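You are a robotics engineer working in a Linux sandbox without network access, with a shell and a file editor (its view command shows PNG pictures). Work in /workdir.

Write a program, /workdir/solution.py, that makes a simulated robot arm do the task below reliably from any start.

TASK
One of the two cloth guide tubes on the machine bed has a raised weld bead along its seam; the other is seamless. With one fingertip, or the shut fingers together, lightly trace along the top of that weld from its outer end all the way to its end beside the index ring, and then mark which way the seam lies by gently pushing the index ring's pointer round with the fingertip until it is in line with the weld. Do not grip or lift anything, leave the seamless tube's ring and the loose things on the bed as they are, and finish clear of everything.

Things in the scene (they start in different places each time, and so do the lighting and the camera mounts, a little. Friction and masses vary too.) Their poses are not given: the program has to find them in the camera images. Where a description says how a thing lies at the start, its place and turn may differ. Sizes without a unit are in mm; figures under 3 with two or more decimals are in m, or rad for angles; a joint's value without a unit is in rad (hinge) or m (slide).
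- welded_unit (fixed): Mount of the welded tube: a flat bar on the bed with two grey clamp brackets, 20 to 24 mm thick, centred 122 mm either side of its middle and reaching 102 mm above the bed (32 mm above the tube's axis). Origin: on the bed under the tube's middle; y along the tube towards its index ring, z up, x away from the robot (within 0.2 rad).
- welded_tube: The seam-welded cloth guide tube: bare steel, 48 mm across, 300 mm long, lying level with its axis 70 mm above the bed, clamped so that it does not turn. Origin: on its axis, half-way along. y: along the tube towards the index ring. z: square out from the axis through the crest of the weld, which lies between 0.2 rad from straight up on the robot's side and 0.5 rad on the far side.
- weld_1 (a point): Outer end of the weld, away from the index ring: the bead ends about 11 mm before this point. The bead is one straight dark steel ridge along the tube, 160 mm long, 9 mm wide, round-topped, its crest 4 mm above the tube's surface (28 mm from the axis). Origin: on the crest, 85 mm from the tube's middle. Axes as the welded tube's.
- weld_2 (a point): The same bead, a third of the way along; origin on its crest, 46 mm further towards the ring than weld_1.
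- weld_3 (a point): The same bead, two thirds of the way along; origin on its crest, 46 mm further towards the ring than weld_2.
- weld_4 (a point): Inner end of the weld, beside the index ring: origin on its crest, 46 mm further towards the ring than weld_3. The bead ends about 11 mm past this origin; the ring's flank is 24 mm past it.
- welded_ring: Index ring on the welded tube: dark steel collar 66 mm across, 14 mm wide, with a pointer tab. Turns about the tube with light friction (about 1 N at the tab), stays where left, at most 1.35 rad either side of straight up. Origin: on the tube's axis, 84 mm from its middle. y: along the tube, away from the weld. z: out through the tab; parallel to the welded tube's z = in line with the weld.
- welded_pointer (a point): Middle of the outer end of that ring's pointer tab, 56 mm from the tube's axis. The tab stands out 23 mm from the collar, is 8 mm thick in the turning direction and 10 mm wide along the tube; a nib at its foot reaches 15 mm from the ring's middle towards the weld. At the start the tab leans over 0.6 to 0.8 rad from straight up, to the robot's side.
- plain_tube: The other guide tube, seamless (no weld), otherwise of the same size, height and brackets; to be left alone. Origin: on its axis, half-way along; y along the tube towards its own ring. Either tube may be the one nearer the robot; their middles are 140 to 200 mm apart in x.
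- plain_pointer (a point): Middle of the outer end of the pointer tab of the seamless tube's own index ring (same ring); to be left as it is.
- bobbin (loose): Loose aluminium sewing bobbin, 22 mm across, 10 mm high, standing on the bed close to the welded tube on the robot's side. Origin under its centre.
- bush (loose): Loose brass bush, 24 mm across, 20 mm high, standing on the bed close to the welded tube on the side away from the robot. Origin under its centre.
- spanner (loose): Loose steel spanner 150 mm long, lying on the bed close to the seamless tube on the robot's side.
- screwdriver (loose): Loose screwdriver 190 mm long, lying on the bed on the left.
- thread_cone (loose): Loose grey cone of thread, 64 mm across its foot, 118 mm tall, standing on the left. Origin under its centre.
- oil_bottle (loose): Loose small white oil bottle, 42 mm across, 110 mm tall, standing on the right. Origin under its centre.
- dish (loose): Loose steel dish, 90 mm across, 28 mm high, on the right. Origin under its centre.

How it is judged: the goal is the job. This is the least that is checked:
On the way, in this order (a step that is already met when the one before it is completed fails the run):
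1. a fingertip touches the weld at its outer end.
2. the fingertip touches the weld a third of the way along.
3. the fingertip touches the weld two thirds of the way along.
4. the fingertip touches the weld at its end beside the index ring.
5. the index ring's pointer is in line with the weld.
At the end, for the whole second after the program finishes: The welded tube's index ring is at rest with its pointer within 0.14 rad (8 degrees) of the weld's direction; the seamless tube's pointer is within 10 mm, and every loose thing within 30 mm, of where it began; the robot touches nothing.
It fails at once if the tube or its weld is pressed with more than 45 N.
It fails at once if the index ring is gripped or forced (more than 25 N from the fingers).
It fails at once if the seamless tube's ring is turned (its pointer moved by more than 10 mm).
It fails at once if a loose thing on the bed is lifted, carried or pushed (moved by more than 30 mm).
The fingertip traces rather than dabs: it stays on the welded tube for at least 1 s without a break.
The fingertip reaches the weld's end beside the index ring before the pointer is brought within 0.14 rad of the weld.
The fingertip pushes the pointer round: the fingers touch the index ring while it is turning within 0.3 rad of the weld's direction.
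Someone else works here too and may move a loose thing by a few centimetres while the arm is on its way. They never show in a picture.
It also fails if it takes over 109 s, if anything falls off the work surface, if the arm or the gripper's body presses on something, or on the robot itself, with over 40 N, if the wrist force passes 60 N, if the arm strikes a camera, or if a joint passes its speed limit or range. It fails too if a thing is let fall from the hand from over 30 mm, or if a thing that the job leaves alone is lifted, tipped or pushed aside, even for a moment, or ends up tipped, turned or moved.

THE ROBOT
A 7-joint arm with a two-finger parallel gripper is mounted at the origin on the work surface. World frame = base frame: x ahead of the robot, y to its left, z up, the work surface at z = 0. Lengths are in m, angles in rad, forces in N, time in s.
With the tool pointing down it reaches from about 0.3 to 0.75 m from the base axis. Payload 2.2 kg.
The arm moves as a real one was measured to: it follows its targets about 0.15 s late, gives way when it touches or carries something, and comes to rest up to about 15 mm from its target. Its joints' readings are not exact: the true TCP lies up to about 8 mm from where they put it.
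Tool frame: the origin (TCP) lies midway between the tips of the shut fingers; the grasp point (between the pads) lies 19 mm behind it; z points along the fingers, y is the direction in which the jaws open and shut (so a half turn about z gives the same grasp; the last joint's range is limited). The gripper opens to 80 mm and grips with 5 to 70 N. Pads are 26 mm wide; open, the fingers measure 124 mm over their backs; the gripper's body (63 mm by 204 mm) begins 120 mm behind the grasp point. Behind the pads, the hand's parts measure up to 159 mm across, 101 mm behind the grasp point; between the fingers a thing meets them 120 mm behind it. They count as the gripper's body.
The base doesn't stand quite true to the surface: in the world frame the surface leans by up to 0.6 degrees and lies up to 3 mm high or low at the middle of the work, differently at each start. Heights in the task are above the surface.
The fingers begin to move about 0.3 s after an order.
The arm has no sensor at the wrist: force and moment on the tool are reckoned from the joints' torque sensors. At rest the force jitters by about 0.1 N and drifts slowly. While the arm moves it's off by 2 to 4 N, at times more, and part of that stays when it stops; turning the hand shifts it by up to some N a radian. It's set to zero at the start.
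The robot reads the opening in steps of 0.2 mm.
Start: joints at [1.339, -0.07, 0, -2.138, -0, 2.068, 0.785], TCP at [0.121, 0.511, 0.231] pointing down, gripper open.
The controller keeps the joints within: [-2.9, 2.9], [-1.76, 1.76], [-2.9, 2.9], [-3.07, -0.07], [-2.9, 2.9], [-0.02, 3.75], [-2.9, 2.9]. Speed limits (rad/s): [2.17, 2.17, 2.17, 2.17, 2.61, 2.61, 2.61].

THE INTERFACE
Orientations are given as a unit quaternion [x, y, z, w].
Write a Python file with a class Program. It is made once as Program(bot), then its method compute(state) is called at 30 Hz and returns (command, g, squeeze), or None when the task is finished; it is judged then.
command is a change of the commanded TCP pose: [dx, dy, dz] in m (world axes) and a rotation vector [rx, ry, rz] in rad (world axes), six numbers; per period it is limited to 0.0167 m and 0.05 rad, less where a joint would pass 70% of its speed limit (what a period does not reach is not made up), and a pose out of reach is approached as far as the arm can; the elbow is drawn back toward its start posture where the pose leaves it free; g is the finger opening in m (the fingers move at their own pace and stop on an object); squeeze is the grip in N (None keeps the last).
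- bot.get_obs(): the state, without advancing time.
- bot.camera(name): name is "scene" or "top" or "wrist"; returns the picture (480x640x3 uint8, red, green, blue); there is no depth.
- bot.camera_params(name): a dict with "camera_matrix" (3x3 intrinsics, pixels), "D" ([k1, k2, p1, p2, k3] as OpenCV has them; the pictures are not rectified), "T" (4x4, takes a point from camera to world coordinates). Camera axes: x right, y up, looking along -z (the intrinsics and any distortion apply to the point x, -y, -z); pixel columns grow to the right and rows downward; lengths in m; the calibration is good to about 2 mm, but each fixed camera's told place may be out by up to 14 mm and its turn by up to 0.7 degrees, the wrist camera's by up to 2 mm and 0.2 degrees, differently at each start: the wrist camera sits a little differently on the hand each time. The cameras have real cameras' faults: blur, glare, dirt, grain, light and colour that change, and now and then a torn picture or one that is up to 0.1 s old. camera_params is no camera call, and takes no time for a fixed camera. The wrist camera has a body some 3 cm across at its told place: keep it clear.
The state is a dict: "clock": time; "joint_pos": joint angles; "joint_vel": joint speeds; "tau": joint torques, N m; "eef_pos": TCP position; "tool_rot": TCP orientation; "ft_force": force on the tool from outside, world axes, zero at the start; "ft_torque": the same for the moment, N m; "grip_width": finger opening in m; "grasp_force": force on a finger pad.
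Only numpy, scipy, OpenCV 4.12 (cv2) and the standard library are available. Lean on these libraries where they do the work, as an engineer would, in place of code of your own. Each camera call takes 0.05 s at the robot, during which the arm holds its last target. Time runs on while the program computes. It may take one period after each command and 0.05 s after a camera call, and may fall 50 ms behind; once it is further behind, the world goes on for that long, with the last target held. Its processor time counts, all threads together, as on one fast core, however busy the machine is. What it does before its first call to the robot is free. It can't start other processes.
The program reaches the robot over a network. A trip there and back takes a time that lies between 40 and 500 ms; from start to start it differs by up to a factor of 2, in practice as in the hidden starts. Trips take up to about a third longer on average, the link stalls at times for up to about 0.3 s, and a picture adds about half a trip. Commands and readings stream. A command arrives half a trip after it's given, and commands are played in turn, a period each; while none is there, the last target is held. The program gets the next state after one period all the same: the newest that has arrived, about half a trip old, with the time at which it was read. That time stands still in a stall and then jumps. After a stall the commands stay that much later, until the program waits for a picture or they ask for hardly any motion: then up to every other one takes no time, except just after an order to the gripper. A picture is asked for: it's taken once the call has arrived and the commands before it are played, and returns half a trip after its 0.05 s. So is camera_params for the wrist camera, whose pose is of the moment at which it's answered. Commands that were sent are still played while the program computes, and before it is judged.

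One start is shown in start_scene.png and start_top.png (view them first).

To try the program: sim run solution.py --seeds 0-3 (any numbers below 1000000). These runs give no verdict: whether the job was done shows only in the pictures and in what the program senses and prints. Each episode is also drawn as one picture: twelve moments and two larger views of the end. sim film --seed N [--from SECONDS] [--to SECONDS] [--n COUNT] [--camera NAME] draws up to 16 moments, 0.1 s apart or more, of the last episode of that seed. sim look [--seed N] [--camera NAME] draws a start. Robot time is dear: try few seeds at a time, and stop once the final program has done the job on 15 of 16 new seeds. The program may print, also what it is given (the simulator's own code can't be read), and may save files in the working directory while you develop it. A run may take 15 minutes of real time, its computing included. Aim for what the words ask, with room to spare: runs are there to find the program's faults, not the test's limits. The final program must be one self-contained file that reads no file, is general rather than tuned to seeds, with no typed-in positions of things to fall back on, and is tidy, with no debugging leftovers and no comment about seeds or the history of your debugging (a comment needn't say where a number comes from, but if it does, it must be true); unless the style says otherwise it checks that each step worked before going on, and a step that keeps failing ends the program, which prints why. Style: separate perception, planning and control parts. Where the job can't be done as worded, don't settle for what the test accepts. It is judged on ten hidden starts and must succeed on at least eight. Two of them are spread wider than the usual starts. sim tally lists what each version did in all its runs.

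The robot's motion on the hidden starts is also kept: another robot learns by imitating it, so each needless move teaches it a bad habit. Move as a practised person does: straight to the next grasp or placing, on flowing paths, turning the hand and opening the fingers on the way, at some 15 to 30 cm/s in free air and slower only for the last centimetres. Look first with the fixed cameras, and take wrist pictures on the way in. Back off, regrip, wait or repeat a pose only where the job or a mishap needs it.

View /workdir/start_scene.png

View /workdir/start_top.png

```bash
cd /workdir; ls -la; sim --help; sim run --help; sim look --help; sim film --help; nproc; python3 -V; python3 -c "import matplotlib; print(matplotlib.__version__)"
```

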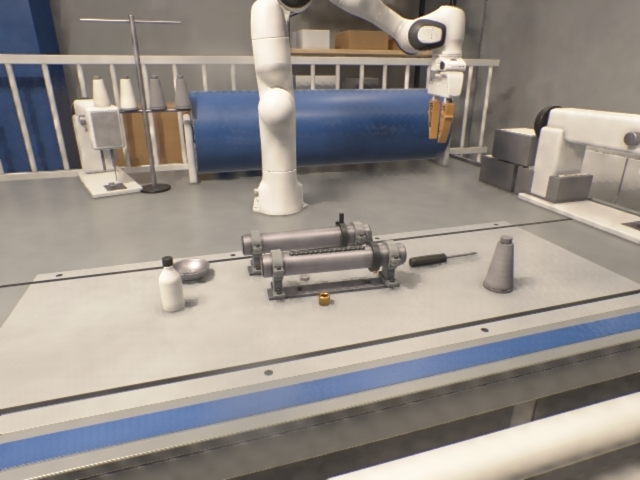

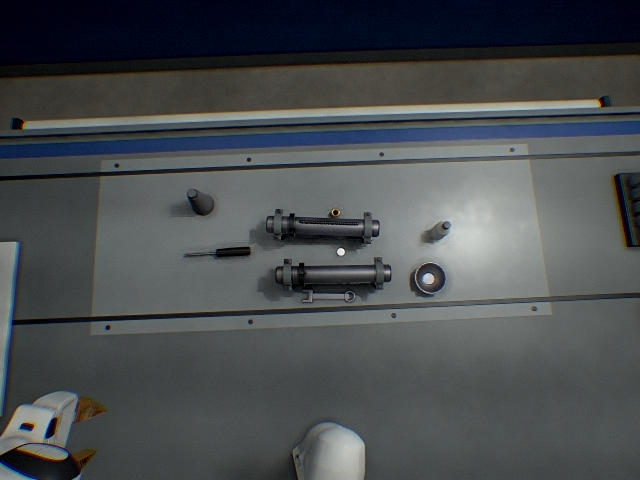

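```text
total 752
drwxr-xr-x  3 agent agent   4096 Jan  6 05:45 .
drwxr-xr-x 23 root  root    4096 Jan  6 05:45 ..
drwxr-xr-x  2 agent agent   4096 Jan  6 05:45 pics
-rw-r--r--  1 agent agent 354370 Jan  1  1970 start_scene.png
-rw-r--r--  1 agent agent 401206 Jan  1  1970 start_top.png
usage: sim [-h] {run,look,film,tally} ...

positional arguments:
  {run,look,film,tally}

options:
  -h, --help            show this help message and exit
usage: sim run [-h] [--seeds SEEDS] [--film] program

positional arguments:
  program

options:
  -h, --help     show this help message and exit
  --seeds SEEDS
  --film
usage: sim look [-h] [--seed SEED] [--camera CAMERA]

options:
  -h, --help       show this help message and exit
  --seed SEED
  --camera CAMERA
usage: sim film [-h] [--seed SEED] [--from START] [--to STOP] [--n N]
                [--camera CAMERA]

options:
  -h, --help       show this help message and exit
  --seed SEED
  --from START
  --to STOP
  --n N
  --camera CAMERA
4
Python 3.13.15
Traceback (most recent call last):
  File "<string>", line 1, in <module>
    import matplotlib; print(matplotlib.__version__)
    ^^^^^^^^^^^^^^^^^
ModuleNotFoundError: No module named 'matplotlib'
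```

```bash
cd /workdir; mkdir -p dev data; cat > dev/probe0.py <<'E'
import numpy as np, cv2, pickle, time, os
class Program:
    def __init__(s,bot):
        s.bot=bot
    def compute(s,st):
        b=s.bot; d={'st':st}
        for n in ('top','scene','wrist'):
            d[n]=(b.camera(n),b.camera_params(n)); print(n,d[n][1],b.get_obs()['clock'])
        print(st)
        k=int(abs(d['top'][1]['T'][0][3])*1e7)%100000
        print('id',k, os.getcwd())
        pickle.dump(d,open(f'data/p0_{k}.pkl','wb'))
        return None
E
time sim run dev/probe0.py --seeds 0-1; ls data pics
```

```text
seed 0: ran (2.56 s)
  peaks (forces smoothed over 0.04 s; joint_speed as a share of its limit): {'wrist_N': 0.04, 'joint_speed': 0.0}
  printed:
    top {'camera_matrix': array([[432.11333333,   0.        , 324.15333333],
           [  0.        , 431.56666667, 239.78666667],
           [  0.        ,   0.        ,   1.        ]]), 'D': array([-0.0562 ,  0.06441,  0.0006 ,  0.00081, -0.02084]), 'T': array([[-0.03034514,  0.9759619 , -0.21581831,  0.31370329],
           [-0.99950423, -0.03144155, -0.00164795, -0.02453477],
           [-0.008394  ,  0.21566131,  0.97643215,  1.21922527],
           [ 0.        ,  0.        ,  0.        ,  1.        ]])} 0.2583
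    scene {'camera_matrix': array([[432.27,   0.  , 321.58],
           [  0.  , 431.83, 240.52],
           [  0.  ,   0.  ,   1.  ]]), 'D': array([-5.334e-02,  6.130e-02,  9.000e-05,  2.300e-04, -2.032e-02]), 'T': array([[ 0.30540436, -0.38306292,  0.87177461,  1.36634703],
           [ 0.95211863,  0.10930665, -0.28552088, -0.27726813],
           [ 0.0140817 ,  0.91723217,  0.39810407,  0.48033288],
           [ 0.        ,  0.        ,  0.        ,  1.        ]])} 0.6083
    wrist {'camera_matrix': array([[393.1 ,   0.  , 321.73],
           [  0.  , 392.61, 241.  ],
           [  0.  ,   0.  ,   1.  ]]), 'D': array([-5.357e-02,  5.939e-02, -7.800e-04, -1.000e-05, -2.017e-02]), 'T': array([[ 9.73208790e-01,  2.21750333e-01,  6.07572326e-02,
             1.35554274e-01],
           [-2.29923127e-01,  9.38713033e-01,  2.56813546e-01,
             5.84837721e-01],
           [-8.51166380e-05, -2.63902693e-01,  9.64549305e-01,
             4.15295349e-01],
           [ 0.00000000e+00,  0.00000000e+00,  0.00000000e+00,
             1.00000000e+00]])} 1.1583
    {'clock': 0.0, 'joint_pos': array([ 1.33899876e+00, -7.09290938e-02,  2.56673612e-06, -2.14119695e+00,
           -2.11094299e-07,  2.06784906e+00,  7.85002515e-01]), 'joint_vel': array([-5.36829546e-04, -3.24189514e-04, -1.16228459e-04, -2.36447703e-05,
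            4.96498059e-04,  7.89321731e-04,  2.91970661e-04]), 'tau': array([ -0.04674734, -28.13730614,  -0.09972557,  23.17954989,
             0.55543718,   2.53118922,   0.08834788]), 'eef_pos': array([0.12031742, 0.50973813, 0.23004041]), 'tool_rot': array([ 7.84131826e-01,  6.20593117e-01, -9.48211615e-04,  7.50690418e-04]), 'ft_force': array([0., 0., 0.]), 'ft_torque': array([-0.00141101, -0.00091269, -0.00212238]), 'grasp_force': 0.0, 'grip_width': 0.08048000000000001}
    id 37032 /workdir
seed 1: ran (2.68 s)
  peaks (forces smoothed over 0.04 s; joint_speed as a share of its limit): {'wrist_N': 0.05, 'joint_speed': 0.0}
  printed:
    top {'camera_matrix': array([[432.11333333,   0.        , 324.15333333],
           [  0.        , 431.56666667, 239.78666667],
           [  0.        ,   0.        ,   1.        ]]), 'D': array([-0.0562 ,  0.06441,  0.0006 ,  0.00081, -0.02084]), 'T': array([[-0.03895447,  0.97556065, -0.21624978,  0.29629914],
           [-0.99914135, -0.04108364, -0.00535751, -0.00348072],
           [-0.0141109 ,  0.2158554 ,  0.97632337,  1.23328683],
           [ 0.        ,  0.        ,  0.        ,  1.        ]])} 0.2833
    scene {'camera_matrix': array([[432.27,   0.  , 321.58],
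           [  0.  , 431.83, 240.52],
           [  0.  ,   0.  ,   1.  ]]), 'D': array([-5.334e-02,  6.130e-02,  9.000e-05,  2.300e-04, -2.032e-02]), 'T': array([[ 0.33015248, -0.34676066,  0.87792732,  1.3760673 ],
           [ 0.94388223,  0.11215852, -0.31065543, -0.2934327 ],
           [ 0.00925605,  0.93122366,  0.36433064,  0.42643426],
           [ 0.        ,  0.        ,  0.        ,  1.        ]])} 0.6583
    wrist {'camera_matrix': array([[393.1 ,   0.  , 321.73],
           [  0.  , 392.61, 241.  ],
           [  0.  ,   0.  ,   1.  ]]), 'D': array([-5.357e-02,  5.939e-02, -7.800e-04, -1.000e-05, -2.017e-02]), 'T': array([[ 9.73208724e-01,  2.21750511e-01,  6.07576359e-02,
             1.35554867e-01],
           [-2.29923405e-01,  9.38712694e-01,  2.56814535e-01,
             5.84839039e-01],
           [-8.52095388e-05, -2.63903749e-01,  9.64549016e-01,
             4.15293140e-01],
           [ 0.00000000e+00,  0.00000000e+00,  0.00000000e+00,
             1.00000000e+00]])} 1.2667
    {'clock': 0.0, 'joint_pos': array([ 1.33900031e+00, -7.09232252e-02,  2.78389534e-07, -2.14119280e+00,
            1.69027188e-07,  2.06785105e+00,  7.84999368e-01]), 'joint_vel': array([-0.00050537,  0.00014229,  0.00099399,  0.00033743,  0.00045387,
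           -0.00013454,  0.00036843]), 'tau': array([ -0.23393325, -27.92423955,  -0.29427307,  23.24145106,
             0.55901403,   2.55125975,   0.08851397]), 'eef_pos': array([0.1203181 , 0.50973979, 0.23003944]), 'tool_rot': array([ 7.84131135e-01,  6.20593991e-01, -9.48260211e-04,  7.50409560e-04]), 'ft_force': array([0., 0., 0.]), 'ft_torque': array([ 0.00209438, -0.00479185,  0.00141772]), 'grasp_force': 0.0, 'grip_width': 0.08048000000000001}
    id 62991 /workdir
2 run
data:
p0_37032.pkl
p0_62991.pkl

pics:

real	0m8.668s
user	0m0.037s
sys	0m0.014s
```

```bash
cd /workdir; for s in 2 3 4 5 6 7; do sim look --seed $s --camera top; done; sim look --seed 2 --camera wrist; ls -R . | head -50
```

```text
picture: /workdir/pics/look_1.png
picture: /workdir/pics/look_2.png
picture: /workdir/pics/look_3.png
picture: /workdir/pics/look_4.png
picture: /workdir/pics/look_5.png
picture: /workdir/pics/look_6.png
picture: /workdir/pics/look_7.png
.:
data
dev
pics
start_scene.png
start_top.png

./data:
p0_37032.pkl
p0_62991.pkl

./dev:
probe0.py

./pics:
look_1.png
look_2.png
look_3.png
look_4.png
look_5.png
look_6.png
look_7.png
```

```bash
cd /workdir; cat > dev/mont.py <<'E'
import cv2,numpy as np
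ims=[cv2.imread(f'pics/look_{i}.png') for i in range(1,7)]
print(ims[0].shape)
c=[cv2.resize(i[160:340,200:460],None,fx=2.8,fy=2.8,interpolation=cv2.INTER_CUBIC) for i in ims]
cv2.imwrite('dev/m.png',np.vstack([np.hstack(c[i:i+2]) for i in (0,2,4)]))
E
python3 dev/mont.py
```

View /workdir/dev/m.png

View /workdir/pics/look_7.png

```text
(480, 640, 3)
```

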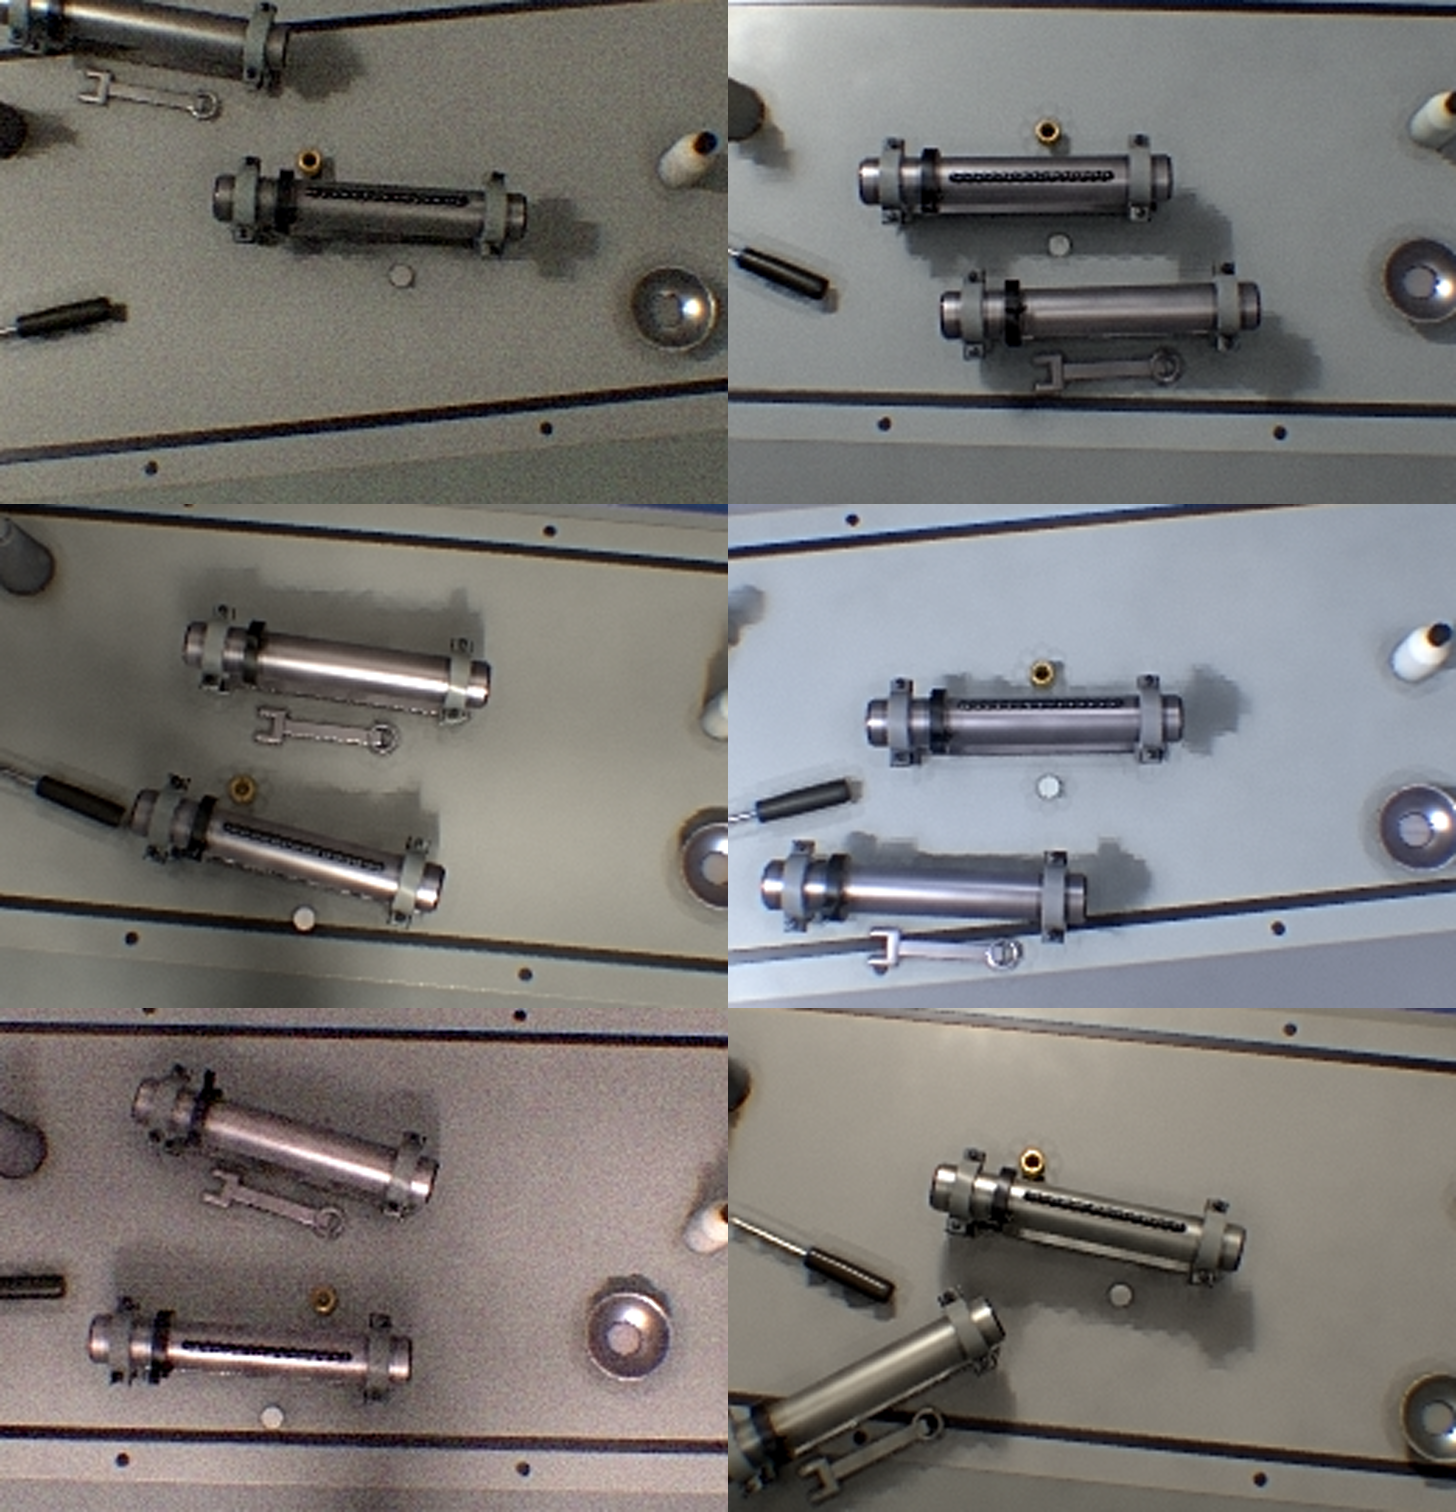

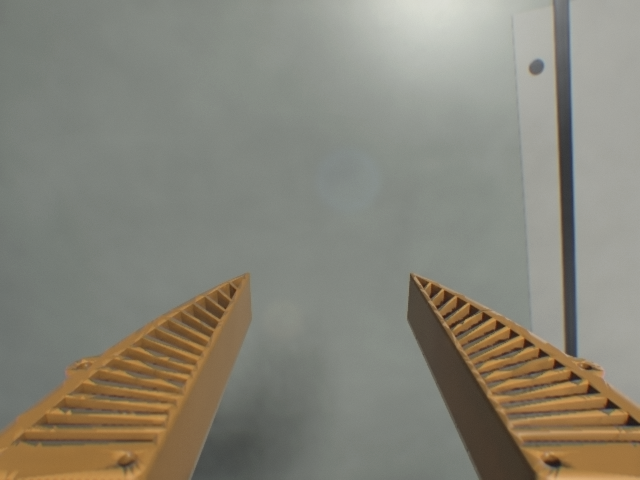

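```bash
cd /workdir; mkdir -p data/top; for s in $(seq 0 59); do f=$(sim look --seed $s --camera top | awk '{print $2}'); mv $f data/top/$s.png; done; ls data/top | wc -l
cat > dev/kin.py <<'E'
import numpy as np,pickle,glob
from scipy.spatial.transform import Rotation as R
DH=[(0,.333,0),(0,0,-np.pi/2),(0,.316,np.pi/2),(.0825,0,np.pi/2),(-.0825,.384,-np.pi/2),(0,0,np.pi/2),(.088,.107,np.pi/2)]
def frames(q):
    T=np.eye(4);F=[]
    for (a,d,al),t in zip(DH,q):
        ca,sa,c,s=np.cos(al),np.sin(al),np.cos(t),np.sin(t)
        T=T@np.array([[c,-s,0,a],[s*ca,c*ca,-sa,-d*sa],[s*sa,c*sa,ca,d*ca],[0,0,0,1]]);F.append(T)
    return F
if __name__=='__main__':
  np.set_printoptions(precision=5,suppress=True)
  for f in glob.glob('data/p0*'):
    d=pickle.load(open(f,'rb'));st=d['st']
    T=np.eye(4);T[:3,:3]=R.from_quat(st['tool_rot']).as_matrix();T[:3,3]=st['eef_pos']
    print(np.linalg.inv(frames(st['joint_pos'])[-1])@T);print(np.linalg.inv(T)@d['wrist'][1]['T'])
E
python3 dev/kin.py
cat > dev/mont.py <<'E'
import cv2,numpy as np
ims=[cv2.imread(f'data/top/{i}.png') for i in range(8,38)]
c=[i[130:370,170:490] for i in ims]
cv2.imwrite('dev/m.png',np.vstack([np.hstack(c[i:i+5]) for i in range(0,30,5)]))
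E
python3 dev/mont.py
```

View /workdir/dev/m.png

```text
60
[[ 0.70739  0.70683 -0.      -0.     ]
 [-0.70683  0.70739 -0.      -0.     ]
 [-0.       0.       1.       0.2053 ]
 [ 0.       0.       0.       1.     ]]
[[-0.0002   0.96518  0.26157  0.07614]
 [ 1.       0.00017  0.00014 -0.00242]
 [ 0.00009  0.26157 -0.96518 -0.18544]
 [ 0.       0.       0.       1.     ]]
[[ 0.70739  0.70683 -0.      -0.     ]
 [-0.70683  0.70739 -0.      -0.     ]
 [ 0.       0.       1.       0.2053 ]
 [ 0.       0.       0.       1.     ]]
[[-0.0002   0.96518  0.26157  0.07614]
 [ 1.       0.00017  0.00014 -0.00242]
 [ 0.00009  0.26157 -0.96518 -0.18544]
 [ 0.       0.       0.       1.     ]]
```

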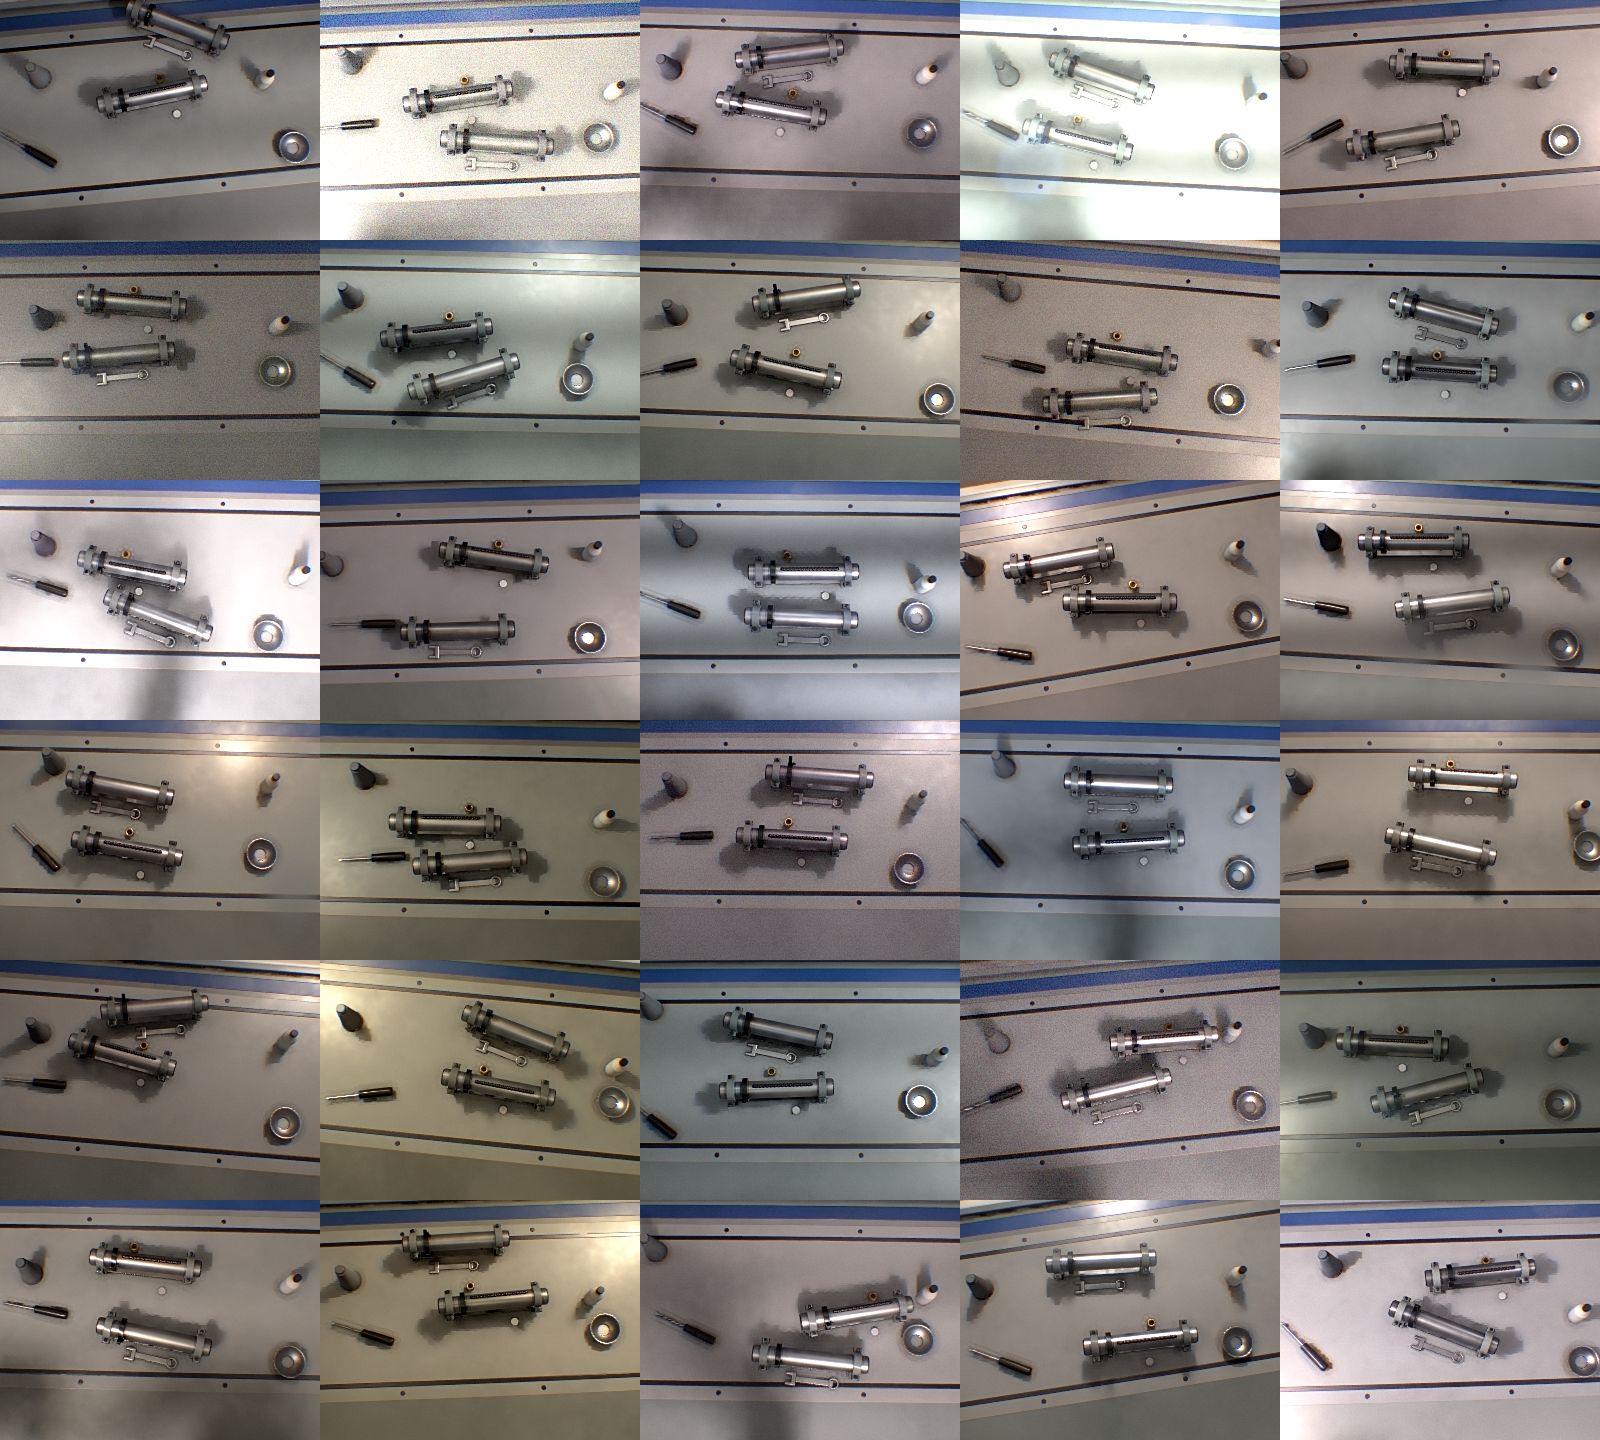

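```bash
cd /workdir; cat > dev/top.py <<'E'
import cv2,numpy as np,pickle,time
cv2.setNumThreads(1)
class View:
    def __init__(s,img,p,T=None):
        s.img=img;s.K=np.array(p['camera_matrix']);s.D=np.array(p['D']);s.T=np.array(p['T'] if T is None else T)
        s.log=np.log(cv2.cvtColor(img,cv2.COLOR_RGB2GRAY).astype(np.float32)+12)
    def project(s,P):
        c=(P-s.T[:3,3])@s.T[:3,:3]
        x,y=c[...,0]/-c[...,2],c[...,1]/c[...,2]
        k1,k2,p1,p2,k3=s.D;r=x*x+y*y;f=1+r*(k1+r*(k2+r*k3))
        u=x*f+2*p1*x*y+p2*(r+2*x*x);v=y*f+p1*(r+2*y*y)+2*p2*x*y
        return np.stack([s.K[0,0]*u+s.K[0,2],s.K[1,1]*v+s.K[1,2]],-1)
    def sample(s,P,im=None):
        return cv2.remap(s.log if im is None else im,s.project(P).astype(np.float32),None,cv2.INTER_LINEAR,borderMode=cv2.BORDER_REPLICATE)
def valley(a,n,axis):
    return np.minimum(np.roll(a,n,axis),np.roll(a,-n,axis))-a
def find(v):
    c=.002;xs=np.arange(.2,.9,c);ys=np.arange(-.45,.45,c)
    X,Y=np.meshgrid(xs,ys,indexing='ij');o=v.sample(np.stack([X,Y,X*0+.095],-1))
    h,w=o.shape;res=[]
    for yaw in np.arange(-.42,.421,.03):
        M=cv2.getRotationMatrix2D((w/2,h/2),np.degrees(yaw),1)
        r=cv2.warpAffine(o,M,(w,h),flags=cv2.INTER_LINEAR|cv2.WARP_INVERSE_MAP,borderMode=cv2.BORDER_REPLICATE)
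        line=np.clip(valley(cv2.blur(r,(9,3)),4,0),-.1,.35)
        body=cv2.blur(line,(75,1));past=cv2.blur(np.maximum(line,0),(17,1))
        bead=body-np.maximum(np.roll(past,52,1),np.roll(past,-52,1))
        band=np.clip(valley(cv2.blur(r,(5,19)),8,1),0,.5)
        ring=np.roll(cv2.dilate(band,np.ones((15,3))),-50,1)
        sc=bead*(.25+ring);sc[:20]=0;sc[-20:]=0;sc[:,:65]=0;sc[:,-65:]=0
        for k in range(2):
            i,j=np.unravel_index(sc.argmax(),sc.shape);p=M@[j,i,1]
            res.append((sc[i,j],xs[0]+p[1]*c,ys[0]+p[0]*c,yaw));sc[max(i-8,0):i+8,max(j-40,0):j+40]=0
    res.sort(reverse=True);b=res[0]
    sec=next(r for r in res if abs(r[1]-b[1])>.04 or abs(r[2]-b[2])>.08)
    return b,sec
if __name__=='__main__':
    p=pickle.load(open('data/p0_37032.pkl','rb'))['top'][1];out=[]
    for s in range(60):
        im=cv2.imread(f'data/top/{s}.png');v=View(im[...,::-1].copy(),p);t=time.time();b,sec=find(v)
        print(s,np.round(b,3),np.round(sec,3),round(time.time()-t,3))
        d=np.array([-np.sin(b[3]),np.cos(b[3]),0]);c=np.array([b[1],b[2],.095])
        for q in v.project(np.array([c-.08*d,c+.08*d])): cv2.circle(im,tuple(np.round(q).astype(int)),2,(0,0,255),-1)
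        u=v.project(c).astype(int);out.append(im[u[1]-50:u[1]+50,u[0]-90:u[0]+90])
    cv2.imwrite('dev/m.png',np.vstack([np.hstack(out[i:i+6]) for i in range(0,60,6)]))
E
python3 dev/top.py
```

View /workdir/dev/m.png

```text
0 [0.198 0.774 0.079 0.03 ] [ 0.162  0.769 -0.286 -0.06 ] 0.097
1 [0.262 0.702 0.034 0.18 ] [ 0.137  0.764 -0.286  0.06 ] 0.138
2 [ 0.262  0.589 -0.062 -0.09 ] [ 0.204  0.548 -0.064 -0.06 ] 0.116
3 [ 0.262  0.609  0.016 -0.03 ] [ 0.246  0.498 -0.06   0.03 ] 0.177
4 [ 0.26   0.453  0.025 -0.27 ] [ 0.16   0.38   0.084 -0.18 ] 0.172
5 [0.213 0.588 0.003 0.03 ] [ 0.207  0.392  0.104 -0.06 ] 0.123
6 [ 0.262  0.453  0.057 -0.09 ] [ 0.187  0.75  -0.296 -0.   ] 0.102
7 [ 0.262  0.58  -0.051 -0.21 ] [0.216 0.406 0.176 0.42 ] 0.1
8 [ 0.262  0.621 -0.032  0.18 ] [0.187 0.368 0.077 0.12 ] 0.096
9 [0.257 0.612 0.005 0.12 ] [0.165 0.76  0.077 0.06 ] 0.1
10 [ 0.207  0.582  0.018 -0.21 ] [ 0.176  0.745 -0.031  0.15 ] 0.175
11 [ 0.204  0.492  0.062 -0.27 ] [ 0.128  0.635 -0.002 -0.36 ] 0.104
12 [ 0.242  0.699 -0.068 -0.09 ] [0.199 0.467 0.042 0.15 ] 0.103
13 [ 0.221  0.716  0.019 -0.09 ] [ 0.182  0.773 -0.298 -0.06 ] 0.097
14 [0.262 0.625 0.063 0.09 ] [ 0.222  0.517 -0.008  0.3  ] 0.103
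15 [ 0.254  0.522 -0.014 -0.24 ] [ 0.19   0.479 -0.007 -0.3  ] 0.097
16 [ 0.261  0.559 -0.061 -0.18 ] [ 0.208  0.448  0.01  -0.   ] 0.099
17 [ 0.262  0.505 -0.053 -0.12 ] [ 0.192  0.679 -0.074 -0.33 ] 0.097
18 [ 0.262  0.626  0.023 -0.21 ] [ 0.146  0.794  0.042 -0.   ] 0.104
19 [ 0.218  0.663 -0.094 -0.18 ] [0.205 0.472 0.002 0.03 ] 0.096
20 [ 0.233  0.622 -0.064 -0.03 ] [ 0.189  0.467 -0.047 -0.09 ] 0.094
21 [ 0.253  0.54  -0.056 -0.03 ] [0.212 0.671 0.122 0.21 ] 0.1
22 [ 0.262  0.712  0.013 -0.03 ] [ 0.231  0.654  0.008 -0.   ] 0.099
23 [ 0.262  0.517  0.041 -0.24 ] [ 0.228  0.702  0.056 -0.18 ] 0.093
24 [ 0.262  0.598  0.039 -0.06 ] [ 0.226  0.498 -0.025  0.09 ] 0.099
25 [ 0.262  0.54  -0.031 -0.12 ] [ 0.207  0.73  -0.123 -0.09 ] 0.095
26 [ 0.262  0.534 -0.075  0.03 ] [ 0.152  0.788  0.168 -0.   ] 0.099
27 [ 0.262  0.726 -0.122 -0.09 ] [ 0.204  0.5   -0.044 -0.21 ] 0.098
28 [ 0.262  0.616  0.045 -0.33 ] [ 0.212  0.762 -0.048  0.03 ] 0.099
29 [ 0.262  0.514 -0.099 -0.18 ] [ 0.204  0.692 -0.128 -0.36 ] 0.098
30 [0.262 0.524 0.013 0.03 ] [ 0.186  0.691  0.007 -0.21 ] 0.096
31 [ 0.246  0.655 -0.174  0.06 ] [ 0.167  0.769 -0.264  0.12 ] 0.1
32 [ 0.228  0.531 -0.016  0.27 ] [ 0.206  0.649  0.073 -0.09 ] 0.157
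33 [ 0.228  0.709 -0.022 -0.15 ] [ 0.144  0.376 -0.3   -0.09 ] 0.144
34 [ 0.215  0.604 -0.096  0.12 ] [0.184 0.78  0.015 0.09 ] 0.107
35 [ 0.219  0.568 -0.202  0.15 ] [ 0.212  0.771  0.062 -0.09 ] 0.113
36 [ 0.262  0.479 -0.107  0.09 ] [ 0.196  0.411 -0.3    0.18 ] 0.108
37 [ 0.262  0.67  -0.168  0.09 ] [0.177 0.76  0.167 0.06 ] 0.096
38 [ 0.262  0.634 -0.072  0.03 ] [ 0.26   0.588 -0.078 -0.   ] 0.098
39 [ 0.202  0.376  0.072 -0.   ] [ 0.154  0.614  0.122 -0.03 ] 0.107
40 [ 0.24   0.592  0.042 -0.21 ] [ 0.208  0.761  0.047 -0.09 ] 0.099
41 [ 0.262  0.495 -0.043  0.12 ] [ 0.171  0.724 -0.091 -0.15 ] 0.105
42 [ 0.262  0.568 -0.038  0.15 ] [0.227 0.686 0.106 0.39 ] 0.101
43 [ 0.262  0.493 -0.108  0.09 ] [ 0.196  0.663 -0.067  0.12 ] 0.107
44 [ 0.262  0.503 -0.153  0.21 ] [ 0.214  0.682  0.008 -0.12 ] 0.098
45 [ 0.262  0.514 -0.102  0.06 ] [ 0.208  0.775 -0.033 -0.03 ] 0.099
46 [ 0.248  0.557 -0.102  0.03 ] [ 0.175  0.757 -0.062  0.33 ] 0.102
47 [ 0.262  0.553  0.093 -0.18 ] [ 0.187  0.788 -0.305 -0.06 ] 0.107
48 [ 0.262  0.534  0.002 -0.   ] [ 0.195  0.706 -0.035 -0.18 ] 0.172
49 [ 0.262  0.521 -0.042 -0.06 ] [ 0.232  0.736 -0.332 -0.06 ] 0.138
50 [ 0.262  0.603 -0.09   0.18 ] [ 0.246  0.773 -0.133 -0.09 ] 0.161
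51 [ 0.189  0.516 -0.098 -0.06 ] [ 0.178  0.368  0.131 -0.06 ] 0.158
52 [ 0.262  0.583 -0.008 -0.12 ] [0.199 0.358 0.07  0.12 ] 0.133
53 [0.262 0.516 0.017 0.21 ] [0.257 0.682 0.062 0.15 ] 0.096
54 [ 0.252  0.616 -0.072 -0.   ] [0.143 0.39  0.077 0.03 ] 0.098
55 [ 0.239  0.713 -0.099 -0.15 ] [0.196 0.557 0.067 0.42 ] 0.096
56 [ 0.262  0.552 -0.072  0.06 ] [ 0.156  0.717 -0.053  0.09 ] 0.094
57 [ 0.246  0.617 -0.03  -0.12 ] [ 0.149  0.779  0.042 -0.09 ] 0.095
58 [ 0.241  0.668 -0.03  -0.3  ] [ 0.159  0.761  0.012 -0.24 ] 0.095
59 [ 0.223  0.5   -0.006 -0.03 ] [ 0.22   0.66  -0.133  0.03 ] 0.101
```

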